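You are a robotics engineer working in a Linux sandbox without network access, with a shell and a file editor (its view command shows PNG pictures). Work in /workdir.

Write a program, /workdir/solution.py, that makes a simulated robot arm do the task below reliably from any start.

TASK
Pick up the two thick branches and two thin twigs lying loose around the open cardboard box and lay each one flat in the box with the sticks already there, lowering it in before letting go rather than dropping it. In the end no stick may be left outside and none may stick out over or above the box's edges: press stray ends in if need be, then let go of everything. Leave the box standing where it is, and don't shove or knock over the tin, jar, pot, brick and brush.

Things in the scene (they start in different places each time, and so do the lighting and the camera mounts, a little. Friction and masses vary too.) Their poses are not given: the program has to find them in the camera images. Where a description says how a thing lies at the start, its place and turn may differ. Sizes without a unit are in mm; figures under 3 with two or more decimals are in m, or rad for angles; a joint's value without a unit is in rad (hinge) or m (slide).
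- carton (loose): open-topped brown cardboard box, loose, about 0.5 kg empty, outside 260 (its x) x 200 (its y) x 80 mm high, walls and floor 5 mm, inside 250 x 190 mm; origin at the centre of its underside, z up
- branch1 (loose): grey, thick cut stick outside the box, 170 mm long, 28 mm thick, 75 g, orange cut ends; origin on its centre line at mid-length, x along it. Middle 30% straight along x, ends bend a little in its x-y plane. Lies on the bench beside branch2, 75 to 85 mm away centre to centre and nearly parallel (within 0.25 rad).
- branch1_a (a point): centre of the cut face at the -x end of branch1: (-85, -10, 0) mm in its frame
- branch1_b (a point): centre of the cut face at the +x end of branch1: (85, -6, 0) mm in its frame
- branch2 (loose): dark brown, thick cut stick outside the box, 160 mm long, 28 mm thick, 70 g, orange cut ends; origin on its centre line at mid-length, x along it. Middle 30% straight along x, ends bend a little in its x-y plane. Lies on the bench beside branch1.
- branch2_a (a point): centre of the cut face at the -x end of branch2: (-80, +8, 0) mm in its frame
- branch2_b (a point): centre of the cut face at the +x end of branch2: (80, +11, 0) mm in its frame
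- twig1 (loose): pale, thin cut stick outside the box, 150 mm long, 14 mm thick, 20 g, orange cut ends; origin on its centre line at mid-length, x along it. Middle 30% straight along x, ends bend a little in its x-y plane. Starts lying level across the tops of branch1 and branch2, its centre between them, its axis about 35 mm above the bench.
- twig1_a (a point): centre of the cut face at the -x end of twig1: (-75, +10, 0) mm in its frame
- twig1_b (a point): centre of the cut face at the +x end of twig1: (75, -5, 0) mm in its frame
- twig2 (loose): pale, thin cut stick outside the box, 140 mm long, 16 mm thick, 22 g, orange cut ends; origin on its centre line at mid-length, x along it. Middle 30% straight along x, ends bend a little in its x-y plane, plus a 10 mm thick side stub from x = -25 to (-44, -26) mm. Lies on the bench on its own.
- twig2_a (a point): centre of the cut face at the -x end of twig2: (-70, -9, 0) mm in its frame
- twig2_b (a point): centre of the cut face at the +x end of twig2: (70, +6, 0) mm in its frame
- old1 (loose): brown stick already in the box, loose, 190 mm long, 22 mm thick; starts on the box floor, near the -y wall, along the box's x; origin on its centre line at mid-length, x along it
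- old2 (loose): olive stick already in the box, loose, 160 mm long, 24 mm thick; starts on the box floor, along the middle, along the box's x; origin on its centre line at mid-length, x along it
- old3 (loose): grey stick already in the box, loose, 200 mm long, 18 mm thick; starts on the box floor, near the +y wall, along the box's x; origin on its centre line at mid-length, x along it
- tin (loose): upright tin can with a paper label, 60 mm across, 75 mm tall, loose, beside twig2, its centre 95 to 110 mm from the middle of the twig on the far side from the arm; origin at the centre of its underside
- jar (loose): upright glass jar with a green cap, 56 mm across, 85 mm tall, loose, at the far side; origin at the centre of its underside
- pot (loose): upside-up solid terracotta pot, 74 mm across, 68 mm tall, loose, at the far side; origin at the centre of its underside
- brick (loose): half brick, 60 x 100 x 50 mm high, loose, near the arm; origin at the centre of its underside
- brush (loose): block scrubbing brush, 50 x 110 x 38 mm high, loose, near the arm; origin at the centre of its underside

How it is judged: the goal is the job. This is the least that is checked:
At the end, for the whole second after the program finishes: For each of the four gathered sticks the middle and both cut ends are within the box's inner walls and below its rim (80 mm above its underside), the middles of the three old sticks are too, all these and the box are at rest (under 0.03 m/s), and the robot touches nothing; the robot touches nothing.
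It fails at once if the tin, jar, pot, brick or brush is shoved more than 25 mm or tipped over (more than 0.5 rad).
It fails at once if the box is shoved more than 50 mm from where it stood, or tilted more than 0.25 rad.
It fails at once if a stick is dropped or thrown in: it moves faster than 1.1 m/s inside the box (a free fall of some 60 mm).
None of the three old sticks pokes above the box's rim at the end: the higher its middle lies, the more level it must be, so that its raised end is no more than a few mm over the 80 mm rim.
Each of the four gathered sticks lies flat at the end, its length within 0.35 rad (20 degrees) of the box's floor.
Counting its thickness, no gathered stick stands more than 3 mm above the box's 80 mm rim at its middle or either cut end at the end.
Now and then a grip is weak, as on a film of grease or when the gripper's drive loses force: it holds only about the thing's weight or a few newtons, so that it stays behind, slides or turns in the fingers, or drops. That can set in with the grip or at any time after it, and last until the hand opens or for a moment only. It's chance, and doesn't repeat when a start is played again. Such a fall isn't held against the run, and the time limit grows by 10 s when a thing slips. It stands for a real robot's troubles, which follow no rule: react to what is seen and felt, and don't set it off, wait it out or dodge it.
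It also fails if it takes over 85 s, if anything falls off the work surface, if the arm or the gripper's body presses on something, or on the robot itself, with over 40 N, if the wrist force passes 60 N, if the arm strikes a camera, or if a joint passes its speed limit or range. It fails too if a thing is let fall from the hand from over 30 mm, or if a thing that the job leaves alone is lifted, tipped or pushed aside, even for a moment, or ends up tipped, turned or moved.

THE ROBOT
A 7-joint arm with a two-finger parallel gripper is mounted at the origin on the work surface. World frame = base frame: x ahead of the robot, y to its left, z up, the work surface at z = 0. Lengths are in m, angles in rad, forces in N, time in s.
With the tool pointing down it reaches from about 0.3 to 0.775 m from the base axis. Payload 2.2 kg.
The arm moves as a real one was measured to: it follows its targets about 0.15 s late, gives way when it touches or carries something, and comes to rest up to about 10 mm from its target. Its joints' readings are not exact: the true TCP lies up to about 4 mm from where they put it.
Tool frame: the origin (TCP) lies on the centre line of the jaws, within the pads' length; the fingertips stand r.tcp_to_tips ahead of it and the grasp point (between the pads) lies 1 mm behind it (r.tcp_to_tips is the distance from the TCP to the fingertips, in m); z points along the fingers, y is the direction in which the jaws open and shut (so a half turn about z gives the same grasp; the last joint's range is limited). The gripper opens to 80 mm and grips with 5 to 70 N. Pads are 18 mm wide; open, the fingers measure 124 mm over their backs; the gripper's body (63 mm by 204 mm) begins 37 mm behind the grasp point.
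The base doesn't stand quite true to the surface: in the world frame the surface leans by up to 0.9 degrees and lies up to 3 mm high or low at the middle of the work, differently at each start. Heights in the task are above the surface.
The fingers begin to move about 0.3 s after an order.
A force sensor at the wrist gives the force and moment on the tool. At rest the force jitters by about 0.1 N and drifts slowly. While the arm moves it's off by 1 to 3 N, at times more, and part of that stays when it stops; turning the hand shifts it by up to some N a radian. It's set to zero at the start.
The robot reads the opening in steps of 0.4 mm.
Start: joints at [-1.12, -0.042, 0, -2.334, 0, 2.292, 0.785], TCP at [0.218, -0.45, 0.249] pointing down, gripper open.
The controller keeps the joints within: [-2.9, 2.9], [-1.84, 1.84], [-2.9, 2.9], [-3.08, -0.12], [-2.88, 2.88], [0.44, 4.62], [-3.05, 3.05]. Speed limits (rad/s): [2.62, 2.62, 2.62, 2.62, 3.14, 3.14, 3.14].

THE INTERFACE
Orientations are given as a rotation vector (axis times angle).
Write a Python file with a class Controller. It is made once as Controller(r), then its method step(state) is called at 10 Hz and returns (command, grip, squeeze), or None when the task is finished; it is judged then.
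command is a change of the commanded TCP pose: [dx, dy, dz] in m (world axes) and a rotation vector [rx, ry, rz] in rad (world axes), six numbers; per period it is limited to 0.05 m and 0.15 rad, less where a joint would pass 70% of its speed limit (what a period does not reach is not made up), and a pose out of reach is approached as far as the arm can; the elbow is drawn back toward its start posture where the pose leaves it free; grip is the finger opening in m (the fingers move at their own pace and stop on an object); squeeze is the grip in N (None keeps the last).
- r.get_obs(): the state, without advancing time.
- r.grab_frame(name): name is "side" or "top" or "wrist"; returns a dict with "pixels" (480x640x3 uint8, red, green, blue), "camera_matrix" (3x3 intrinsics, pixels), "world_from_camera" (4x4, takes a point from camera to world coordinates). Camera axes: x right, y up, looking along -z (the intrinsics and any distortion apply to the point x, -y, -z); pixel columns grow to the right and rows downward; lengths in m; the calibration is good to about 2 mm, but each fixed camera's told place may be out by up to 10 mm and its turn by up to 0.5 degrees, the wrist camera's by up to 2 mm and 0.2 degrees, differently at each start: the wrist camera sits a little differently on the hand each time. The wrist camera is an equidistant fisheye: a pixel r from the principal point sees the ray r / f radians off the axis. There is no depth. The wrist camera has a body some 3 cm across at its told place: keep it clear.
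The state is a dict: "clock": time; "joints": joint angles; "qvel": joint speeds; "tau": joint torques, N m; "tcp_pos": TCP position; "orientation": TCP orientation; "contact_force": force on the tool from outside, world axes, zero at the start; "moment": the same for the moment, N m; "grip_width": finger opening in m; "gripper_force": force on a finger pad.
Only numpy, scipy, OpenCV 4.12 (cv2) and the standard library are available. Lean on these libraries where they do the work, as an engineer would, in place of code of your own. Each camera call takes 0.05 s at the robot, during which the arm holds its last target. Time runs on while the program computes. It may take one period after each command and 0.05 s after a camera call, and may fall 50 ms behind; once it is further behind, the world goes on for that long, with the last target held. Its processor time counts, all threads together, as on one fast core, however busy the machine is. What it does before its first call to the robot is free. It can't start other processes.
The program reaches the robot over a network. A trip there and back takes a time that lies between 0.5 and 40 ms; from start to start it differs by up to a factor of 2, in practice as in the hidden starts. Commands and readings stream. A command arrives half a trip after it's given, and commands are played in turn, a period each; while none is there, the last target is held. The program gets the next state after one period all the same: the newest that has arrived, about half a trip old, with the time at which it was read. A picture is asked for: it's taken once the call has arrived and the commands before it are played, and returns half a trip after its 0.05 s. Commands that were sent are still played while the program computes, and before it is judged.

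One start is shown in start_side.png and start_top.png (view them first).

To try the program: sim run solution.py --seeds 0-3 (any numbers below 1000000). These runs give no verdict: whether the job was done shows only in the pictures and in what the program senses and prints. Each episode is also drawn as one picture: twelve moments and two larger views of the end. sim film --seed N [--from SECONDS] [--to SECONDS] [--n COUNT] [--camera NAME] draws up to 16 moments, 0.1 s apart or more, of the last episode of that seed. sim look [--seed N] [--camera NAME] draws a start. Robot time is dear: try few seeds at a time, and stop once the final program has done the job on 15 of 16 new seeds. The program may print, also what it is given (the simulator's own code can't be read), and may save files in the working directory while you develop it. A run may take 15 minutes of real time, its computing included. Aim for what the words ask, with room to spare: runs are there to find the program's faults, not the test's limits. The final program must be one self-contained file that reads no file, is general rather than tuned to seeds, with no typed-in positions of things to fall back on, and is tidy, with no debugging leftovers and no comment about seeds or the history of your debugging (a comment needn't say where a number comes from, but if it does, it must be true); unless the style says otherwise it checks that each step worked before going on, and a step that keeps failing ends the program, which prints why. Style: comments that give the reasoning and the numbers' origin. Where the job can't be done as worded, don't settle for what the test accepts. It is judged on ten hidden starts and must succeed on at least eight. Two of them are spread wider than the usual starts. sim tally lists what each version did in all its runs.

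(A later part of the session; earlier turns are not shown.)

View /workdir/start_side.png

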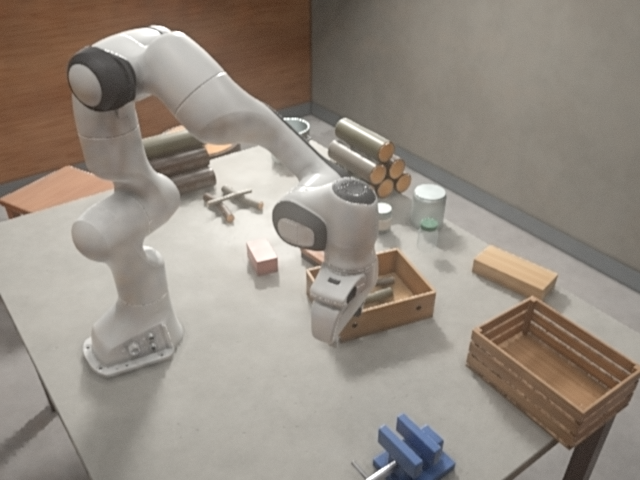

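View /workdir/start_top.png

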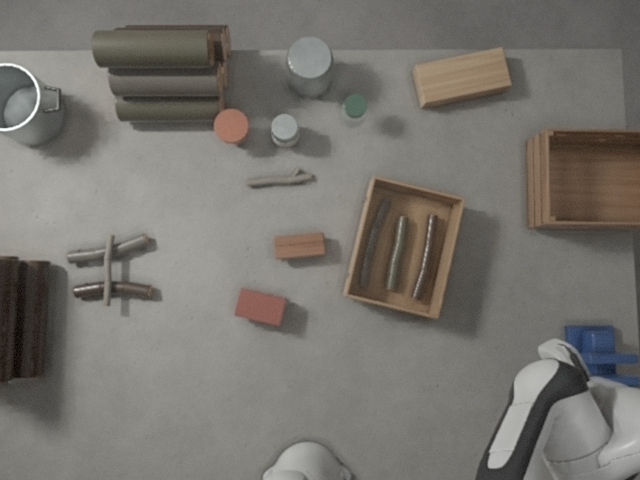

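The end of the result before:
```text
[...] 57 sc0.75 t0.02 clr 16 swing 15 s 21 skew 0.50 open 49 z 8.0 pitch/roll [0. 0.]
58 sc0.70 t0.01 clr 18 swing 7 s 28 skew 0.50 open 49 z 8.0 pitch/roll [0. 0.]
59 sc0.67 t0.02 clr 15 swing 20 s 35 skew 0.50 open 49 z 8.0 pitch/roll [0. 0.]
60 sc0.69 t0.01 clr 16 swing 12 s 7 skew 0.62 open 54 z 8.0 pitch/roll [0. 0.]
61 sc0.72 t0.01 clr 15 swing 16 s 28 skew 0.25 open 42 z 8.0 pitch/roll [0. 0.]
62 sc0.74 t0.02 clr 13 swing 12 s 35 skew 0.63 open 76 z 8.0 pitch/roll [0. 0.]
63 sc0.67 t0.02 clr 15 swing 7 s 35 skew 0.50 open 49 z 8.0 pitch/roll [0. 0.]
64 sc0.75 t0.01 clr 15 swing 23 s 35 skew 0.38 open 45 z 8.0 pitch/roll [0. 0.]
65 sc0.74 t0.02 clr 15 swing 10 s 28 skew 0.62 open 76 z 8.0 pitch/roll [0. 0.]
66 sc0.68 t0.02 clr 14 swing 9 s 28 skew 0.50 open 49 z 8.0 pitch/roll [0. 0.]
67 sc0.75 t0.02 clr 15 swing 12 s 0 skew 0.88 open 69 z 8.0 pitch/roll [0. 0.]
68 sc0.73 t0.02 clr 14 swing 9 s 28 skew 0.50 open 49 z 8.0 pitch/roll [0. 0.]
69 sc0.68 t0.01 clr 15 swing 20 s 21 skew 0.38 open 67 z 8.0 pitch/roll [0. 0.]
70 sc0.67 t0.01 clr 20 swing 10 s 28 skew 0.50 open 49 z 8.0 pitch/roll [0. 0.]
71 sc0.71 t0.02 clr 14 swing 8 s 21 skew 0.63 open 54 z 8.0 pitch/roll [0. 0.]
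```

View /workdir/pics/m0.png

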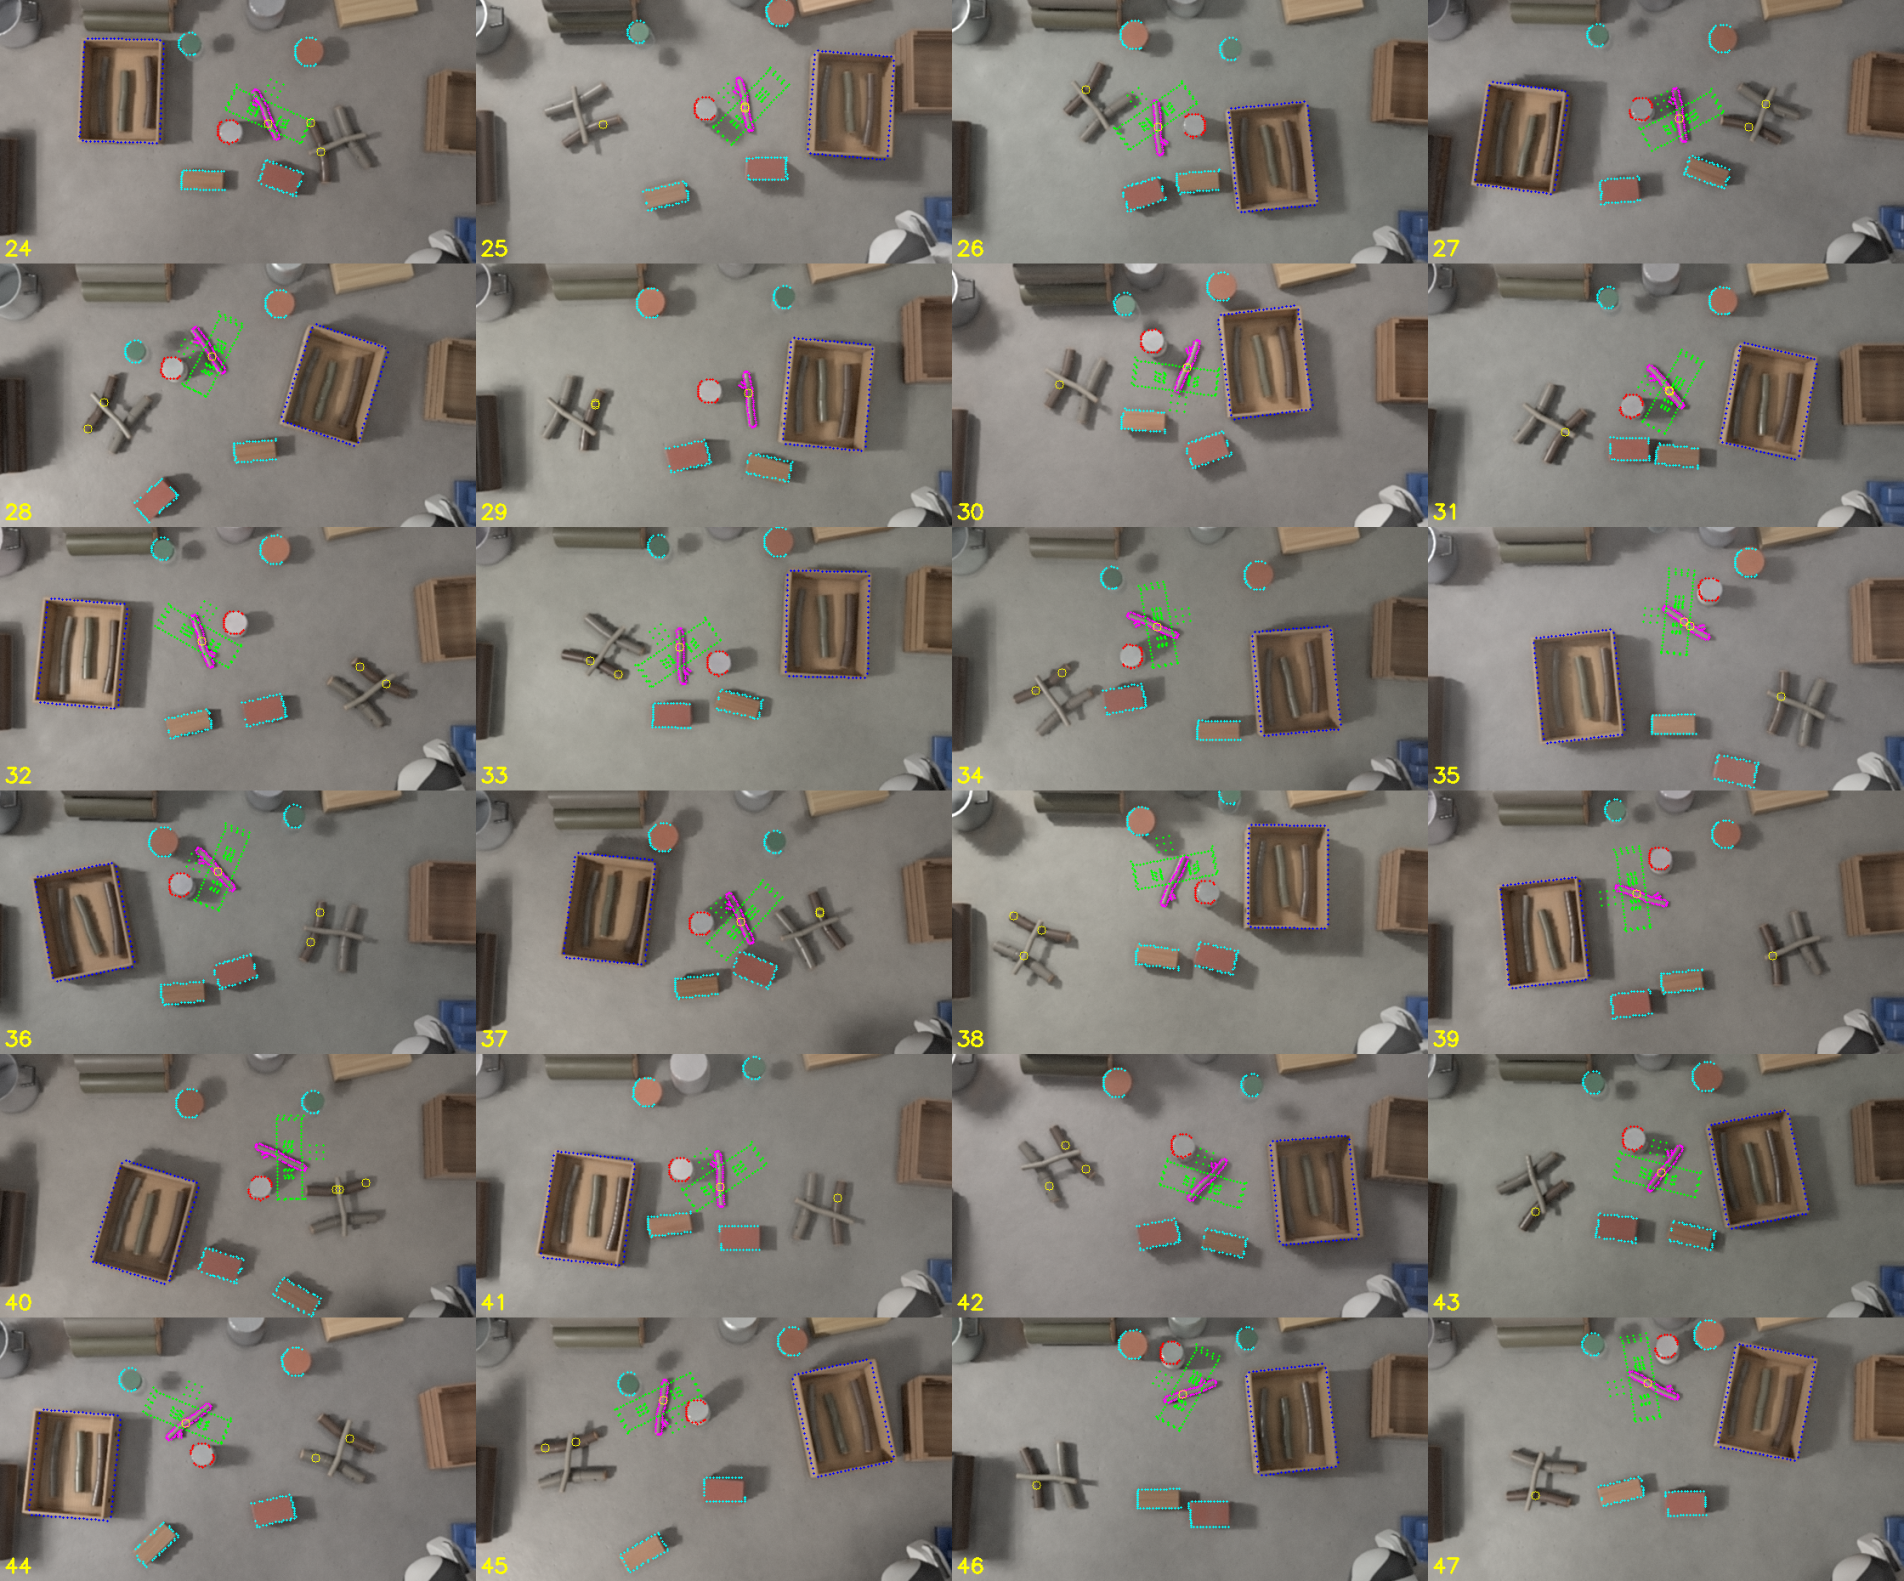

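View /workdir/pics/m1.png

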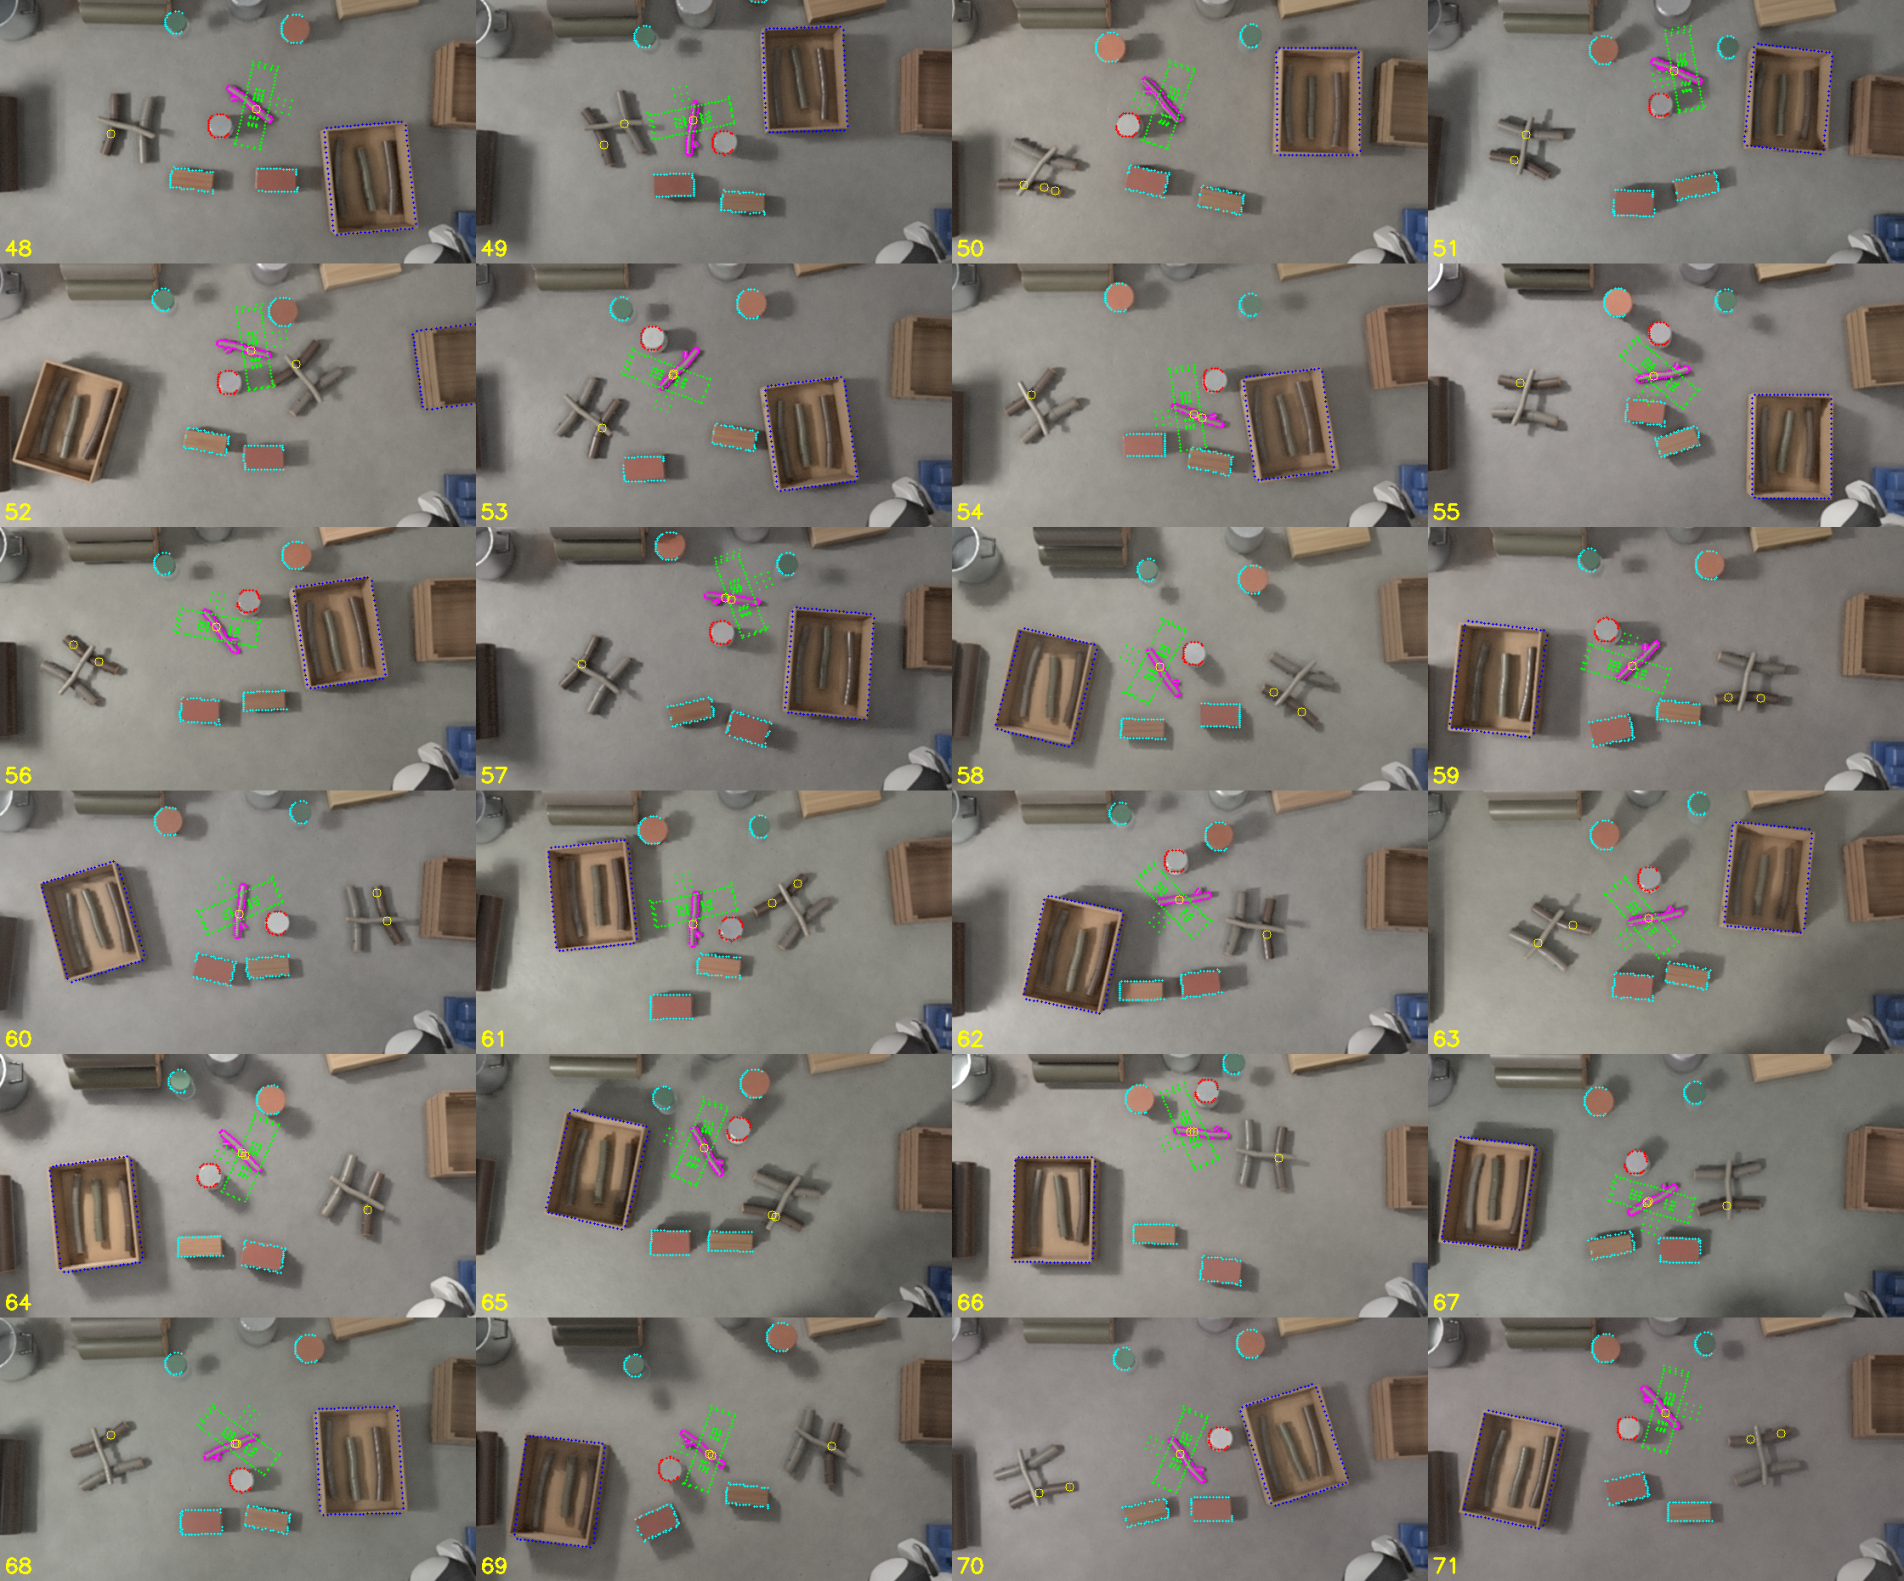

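```bash
cd /workdir; PYTHONPATH=dev python3 - <<'E'
from ed import *
e=Ed()
e.rep("        xy, yaw, contrast = find_shape(cardboard, BOX_HALF + 0.003, 0, turns, 0.024)","""        in_reach = np.linalg.norm(BENCH, axis=-1) < REACH[1]    # the wooden crate is not
        xy, yaw, contrast = find_shape(cardboard, BOX_HALF + 0.003, 0, turns, 0.024, in_reach)""")
e.rep('''(shown & ~self.taken & ~dark & (self.clutter_distance > 0.03)
                     & (np.linalg.norm(BENCH, axis=-1) < REACH[1]))''','''shown & in_reach & ~self.taken & ~dark & (self.clutter_distance > 0.03)''')
e.rep("if contrast < 0.5:","if contrast < 0.4:")
e.rep('''"""Index of the least cost + extra(indices), trying only options that could still win."""''','''"""The least cost + extra(indices) and its index, trying only options that could still win."""''')
e.rep("    return best\n\n\n@dataclass\nclass Grasp","    return lowest, best\n\n\n@dataclass\nclass Grasp")
e.rep("once the jaws have shut\n","once the jaws have shut\n    cost: float\n")
e.rep('''    i = cheapest(cost, crowding)
    if i is None:
        return None
    return Grasp(poses[i], opening[i], Stick(kind, *swung(i, 1)).into_frame(pos[i], tool_axes(poses[i])))
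''','''    lowest, i = cheapest(cost, crowding)
    if i is None:
        return None
    held = Stick(kind, *swung(i, 1)).into_frame(pos[i], tool_axes(poses[i]))
    return Grasp(poses[i], opening[i], held, lowest)


def plan_push(stick, scene, box, others, hand_yaw, bench_z):
    """A push with the shut fingertips that leaves a hemmed-in stick where it can be grasped.

    Returns the hand's first and last pose, or None. Pushed sideways at one end, a rod on a
    table turns about the point 1 / sqrt(2) of its length away; pushed endways it slides, but
    less surely.
    """
    kind = stick.kind
    turn, lean = combinations(np.arange(-12, 12) * np.pi / 12, [0, -0.4, 0.4]).T
    hand = np.vstack([BODY, finger_points(0.0)])
    resting = min(0.012, scene.distance(stick.spine(), box, bench_z).min() - kind.radius)
    best, lowest = None, np.inf
    for end, side, travel in itertools.product((0, 1), (-1, 0, 1), (0.035, 0.06)):
        tip, other = stick.ends()[[end, 1 - end]]
        axis = unit((other - tip) * [1, 1, 0])
        way = side * np.cross([0, 0, 1], axis) if side else axis
        if side:
            contact, pivot = tip + 0.018 * axis - kind.radius * way, tip + 0.707 * (other - tip)
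            change = [0, 0, 0, 0, 0, -side * np.arctan2(travel, 0.707 * kind.length - 0.018)]
        else:
            contact, pivot, change = tip, tip, [*(travel * axis), 0, 0, 0]
        moved = Stick(kind, *stick.nudged(np.array(change), pivot, np.eye(3)))
        if scene.distance(moved.spine(), box, bench_z).min() - kind.radius < resting - 0.001:
            continue
        # The shut fingertips reach 13 mm from the TCP; they start 10 mm short of the stick.
        path = contact + np.outer(np.linspace(-0.023, travel - 0.013, 4), way)
        poses = np.zeros((len(turn), 4, 6))
        poses[..., :2], poses[..., 2] = path[:, :2], bench_z + 0.011 + 0.01 * abs(lean[:, None])
        yaw = wrist_yaw(hand_yaw + turn, contact)
        poses[..., 3], poses[..., 4] = np.nan_to_num(yaw)[:, None], lean[:, None]
        points = carry_points(hand, poses[..., :3], tool_axes(poses[:, 0])[:, None]).reshape(len(turn), -1, 3)
        gaps = np.minimum(scene.distance(points, box, bench_z), stick_distance(points, others) + 0.004)
        cost = 2 * shortfall(gaps, 0.016) + 10 * abs(lean) + 0.3 * abs(yaw - hand_yaw) + 10 * (side == 0)
        cost[np.isnan(cost) | (gaps.min(-1) < 0.005)] = np.inf
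        if cost.min() < lowest and np.linalg.norm(path[:, :2], axis=-1).max() < REACH[1]:
            grasp = plan_grasp(moved, scene, box, others, hand_yaw, bench_z)
            if grasp and cost.min() + grasp.cost < lowest:
                best, lowest = poses[cost.argmin(), [0, -1]], cost.min() + grasp.cost
    return best
''')
e.rep("    i = cheapest(cost, crowding)\n    return None if","    _, i = cheapest(cost, crowding)\n    return None if")
e.rep("free = ((fixed.min(-1) > 0.004)","free = ((fixed.min(-1) > 0.005)"); e.rep("rough.min(-1) > 0.004 ","rough.min(-1) > 0.005 ")
e.rep('''    def set_jaws(''','''    def slide(self, goal):
        """Go straight to a pose at 50 mm/s, stopping at any force that a loose stick can't explain."""
        rest, start = self.force(), self.pose
        steps = int(np.ceil(np.linalg.norm(goal[:3] - start[:3]) / 0.005))
        for share in np.minimum(1, np.arange(1, steps + 4) / steps):
            if np.linalg.norm(self.force() - rest) > BUMP:
                return
            yield from self.tick(start + share * (goal - start))

    def set_jaws(''')
e.between("    def choose_grasp","    def pick(self",'''    def choose_grasp(self, stick):
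        """A grasp on the stick; if there is none, push the stick free and start the try anew."""
        arm, box, bench_z = self.arm, self.box, self.bench_z(stick.pos[:2])
        if not self.box_measured:
            box = Box(box.pos + np.r_[self.scene.offset(box.pos[:2]), 0], box.yaw)
        situation = (stick, self.scene, box, self.others(stick.kind), arm.pose[3], bench_z)
        if grasp := plan_grasp(*situation):
            return grasp
        push = plan_push(*situation) if stick.pos[2] < bench_z + 0.025 else None
        if push is None:
            raise Abandon("there is no room for the hand around it")
        first, last = push
        arm.opening = 0.0
        yield from self.hover(first[:2], CLOSE_HEIGHT, first[3], False)
        yield from arm.lower(np.r_[first[:2], CLOSE_HEIGHT, first[3:]], first[2], first[2] + 0.008)
        if arm.measured()[0][2] < first[2] + 0.008:
            yield from arm.slide(np.r_[last[:2], arm.pose[2:]])
        raise Retry("there was no room to grasp it, so it was pushed aside")

''')
e.rep("grasp = self.choose_grasp(stick)","grasp = yield from self.choose_grasp(stick)")
e.save()
E
sed -i "s/'plan_place', 'fit_held')/'plan_place', 'fit_held', 'plan_push', 'middle_span')/" dev/rec.py
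sed -i "s/name.startswith('plan')/name.startswith(('plan','middle'))/" dev/show.py
sed -i "s/if g is None: print(n,'NONE',t)/if g is None:\n        t=time.process_time(); print(n,'NONE',plan_push(s,sc,sc.box,[],0.,0.),time.process_time()-t)/" dev/t6.py
python3 dev/t6.py | grep -A1 -E "NONE|^52|show"
cat > dev/t7.py <<'E'
from lib import *
ims=[]
for f in sorted(glob.glob('data/run_*.pkl')):
    R=load(f[-9:-4]); C=R['calls']
    for i,(name,a,o,t) in enumerate(C):
        if name=='find_sticks' and not a[4] and any(s[1]=='twig2' for s in o):
            v=de(R,a[0][0]); sc=de(R,next(c for c in C[i:] if c[0]=='plan_grasp')[1][1]); s=[de(R,s) for s in o if s[1]=='twig2'][0]
            sc.find_tin(abs(np.linalg.norm(BENCH-s.pos[:2]+sc.offsets[-1][1],axis=-1)-0.1025)<0.025)
            off=sc.offset(s.pos[:2]); print(f,np.array([x[1] for x in sc.offsets]).tolist(), np.linalg.norm(sc.things['tin'][0]+off-s.pos[:2]))
            for n,(xy,yaw,half,r,h) in sc.things.items():
                a=np.linspace(0,6.28,40); u=np.c_[np.cos(a),np.sin(a)]
                P=xy+(u*r if r else (u/abs(u).max(1,keepdims=True)*half)@rot_z(yaw)[:2,:2].T)
                dots(v,np.c_[P+off,0*a+h+s.pos[2]-0.010],(0,255,0))
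            ims.append(v.im); break
mosaic(ims,4,f=.75)
E
python3 dev/t7.py
```

View /workdir/pics/c.png

```text
29 NONE [[ 0.457 -0.134  0.015  1.309  0.4    0.   ]
 [ 0.451 -0.089  0.015  1.309  0.4    0.   ]] 0.4282972049999998
--
52 sc0.71 t0.02 clr 16 swing 20 s 28 skew 0.38 open 45 z 8.0 pitch/roll [0. 0.]
53 sc0.74 t0.01 clr 15 swing 12 s 35 skew 0.38 open 45 z 8.0 pitch/roll [0. 0.]
data/run_05119.pkl [[-0.008000000000000014, -0.008000000000000014], [-0.008000000000000014, -0.010000000000000012], [-0.008000000000000014, -0.010000000000000012], [-0.006000000000000016, -0.004000000000000017]] 0.10123980458732318
data/run_08121.pkl [[-0.010000000000000012, -0.002000000000000019], [-0.010000000000000012, -0.004000000000000017], [-0.01200000000000001, -0.004000000000000017], [-0.008000000000000014, -0.004000000000000017]] 0.09930212853136305
data/run_09472.pkl [[0.003999999999999976, -0.002000000000000019], [-2.0816681711721685e-17, -2.0816681711721685e-17], [0.0019999999999999775, -2.0816681711721685e-17], [0.0019999999999999775, 0.0019999999999999775]] 0.0966964584087267
data/run_12470.pkl [[0.0019999999999999775, -0.004000000000000017], [-2.0816681711721685e-17, -0.008000000000000014], [-0.006000000000000016, -0.004000000000000017], [-2.0816681711721685e-17, -0.004000000000000017]] 0.10273983356193375
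data/run_33027.pkl [[0.013999999999999967, 0.003999999999999976], [0.011999999999999966, 0.0019999999999999775], [0.011999999999999966, 0.003999999999999976], [0.013999999999999967, -0.002000000000000019]] 0.09924530052155885
data/run_38185.pkl [[-0.002000000000000019, 0.007999999999999976], [-2.0816681711721685e-17, 0.00999999999999997], [-2.0816681711721685e-17, 0.007999999999999976]] 0.09739407123874565
data/run_39026.pkl [[0.005999999999999974, 0.003999999999999976], [0.003999999999999976, 0.005999999999999974], [0.0019999999999999775, 0.005999999999999974], [0.003999999999999976, 0.003999999999999976]] 0.1007750745698622
data/run_52184.pkl [[-2.0816681711721685e-17, 0.0019999999999999775], [0.0019999999999999775, -2.0816681711721685e-17], [-2.0816681711721685e-17, -0.002000000000000019], [-2.0816681711721685e-17, -2.0816681711721685e-17]] 0.10330628755409163
```

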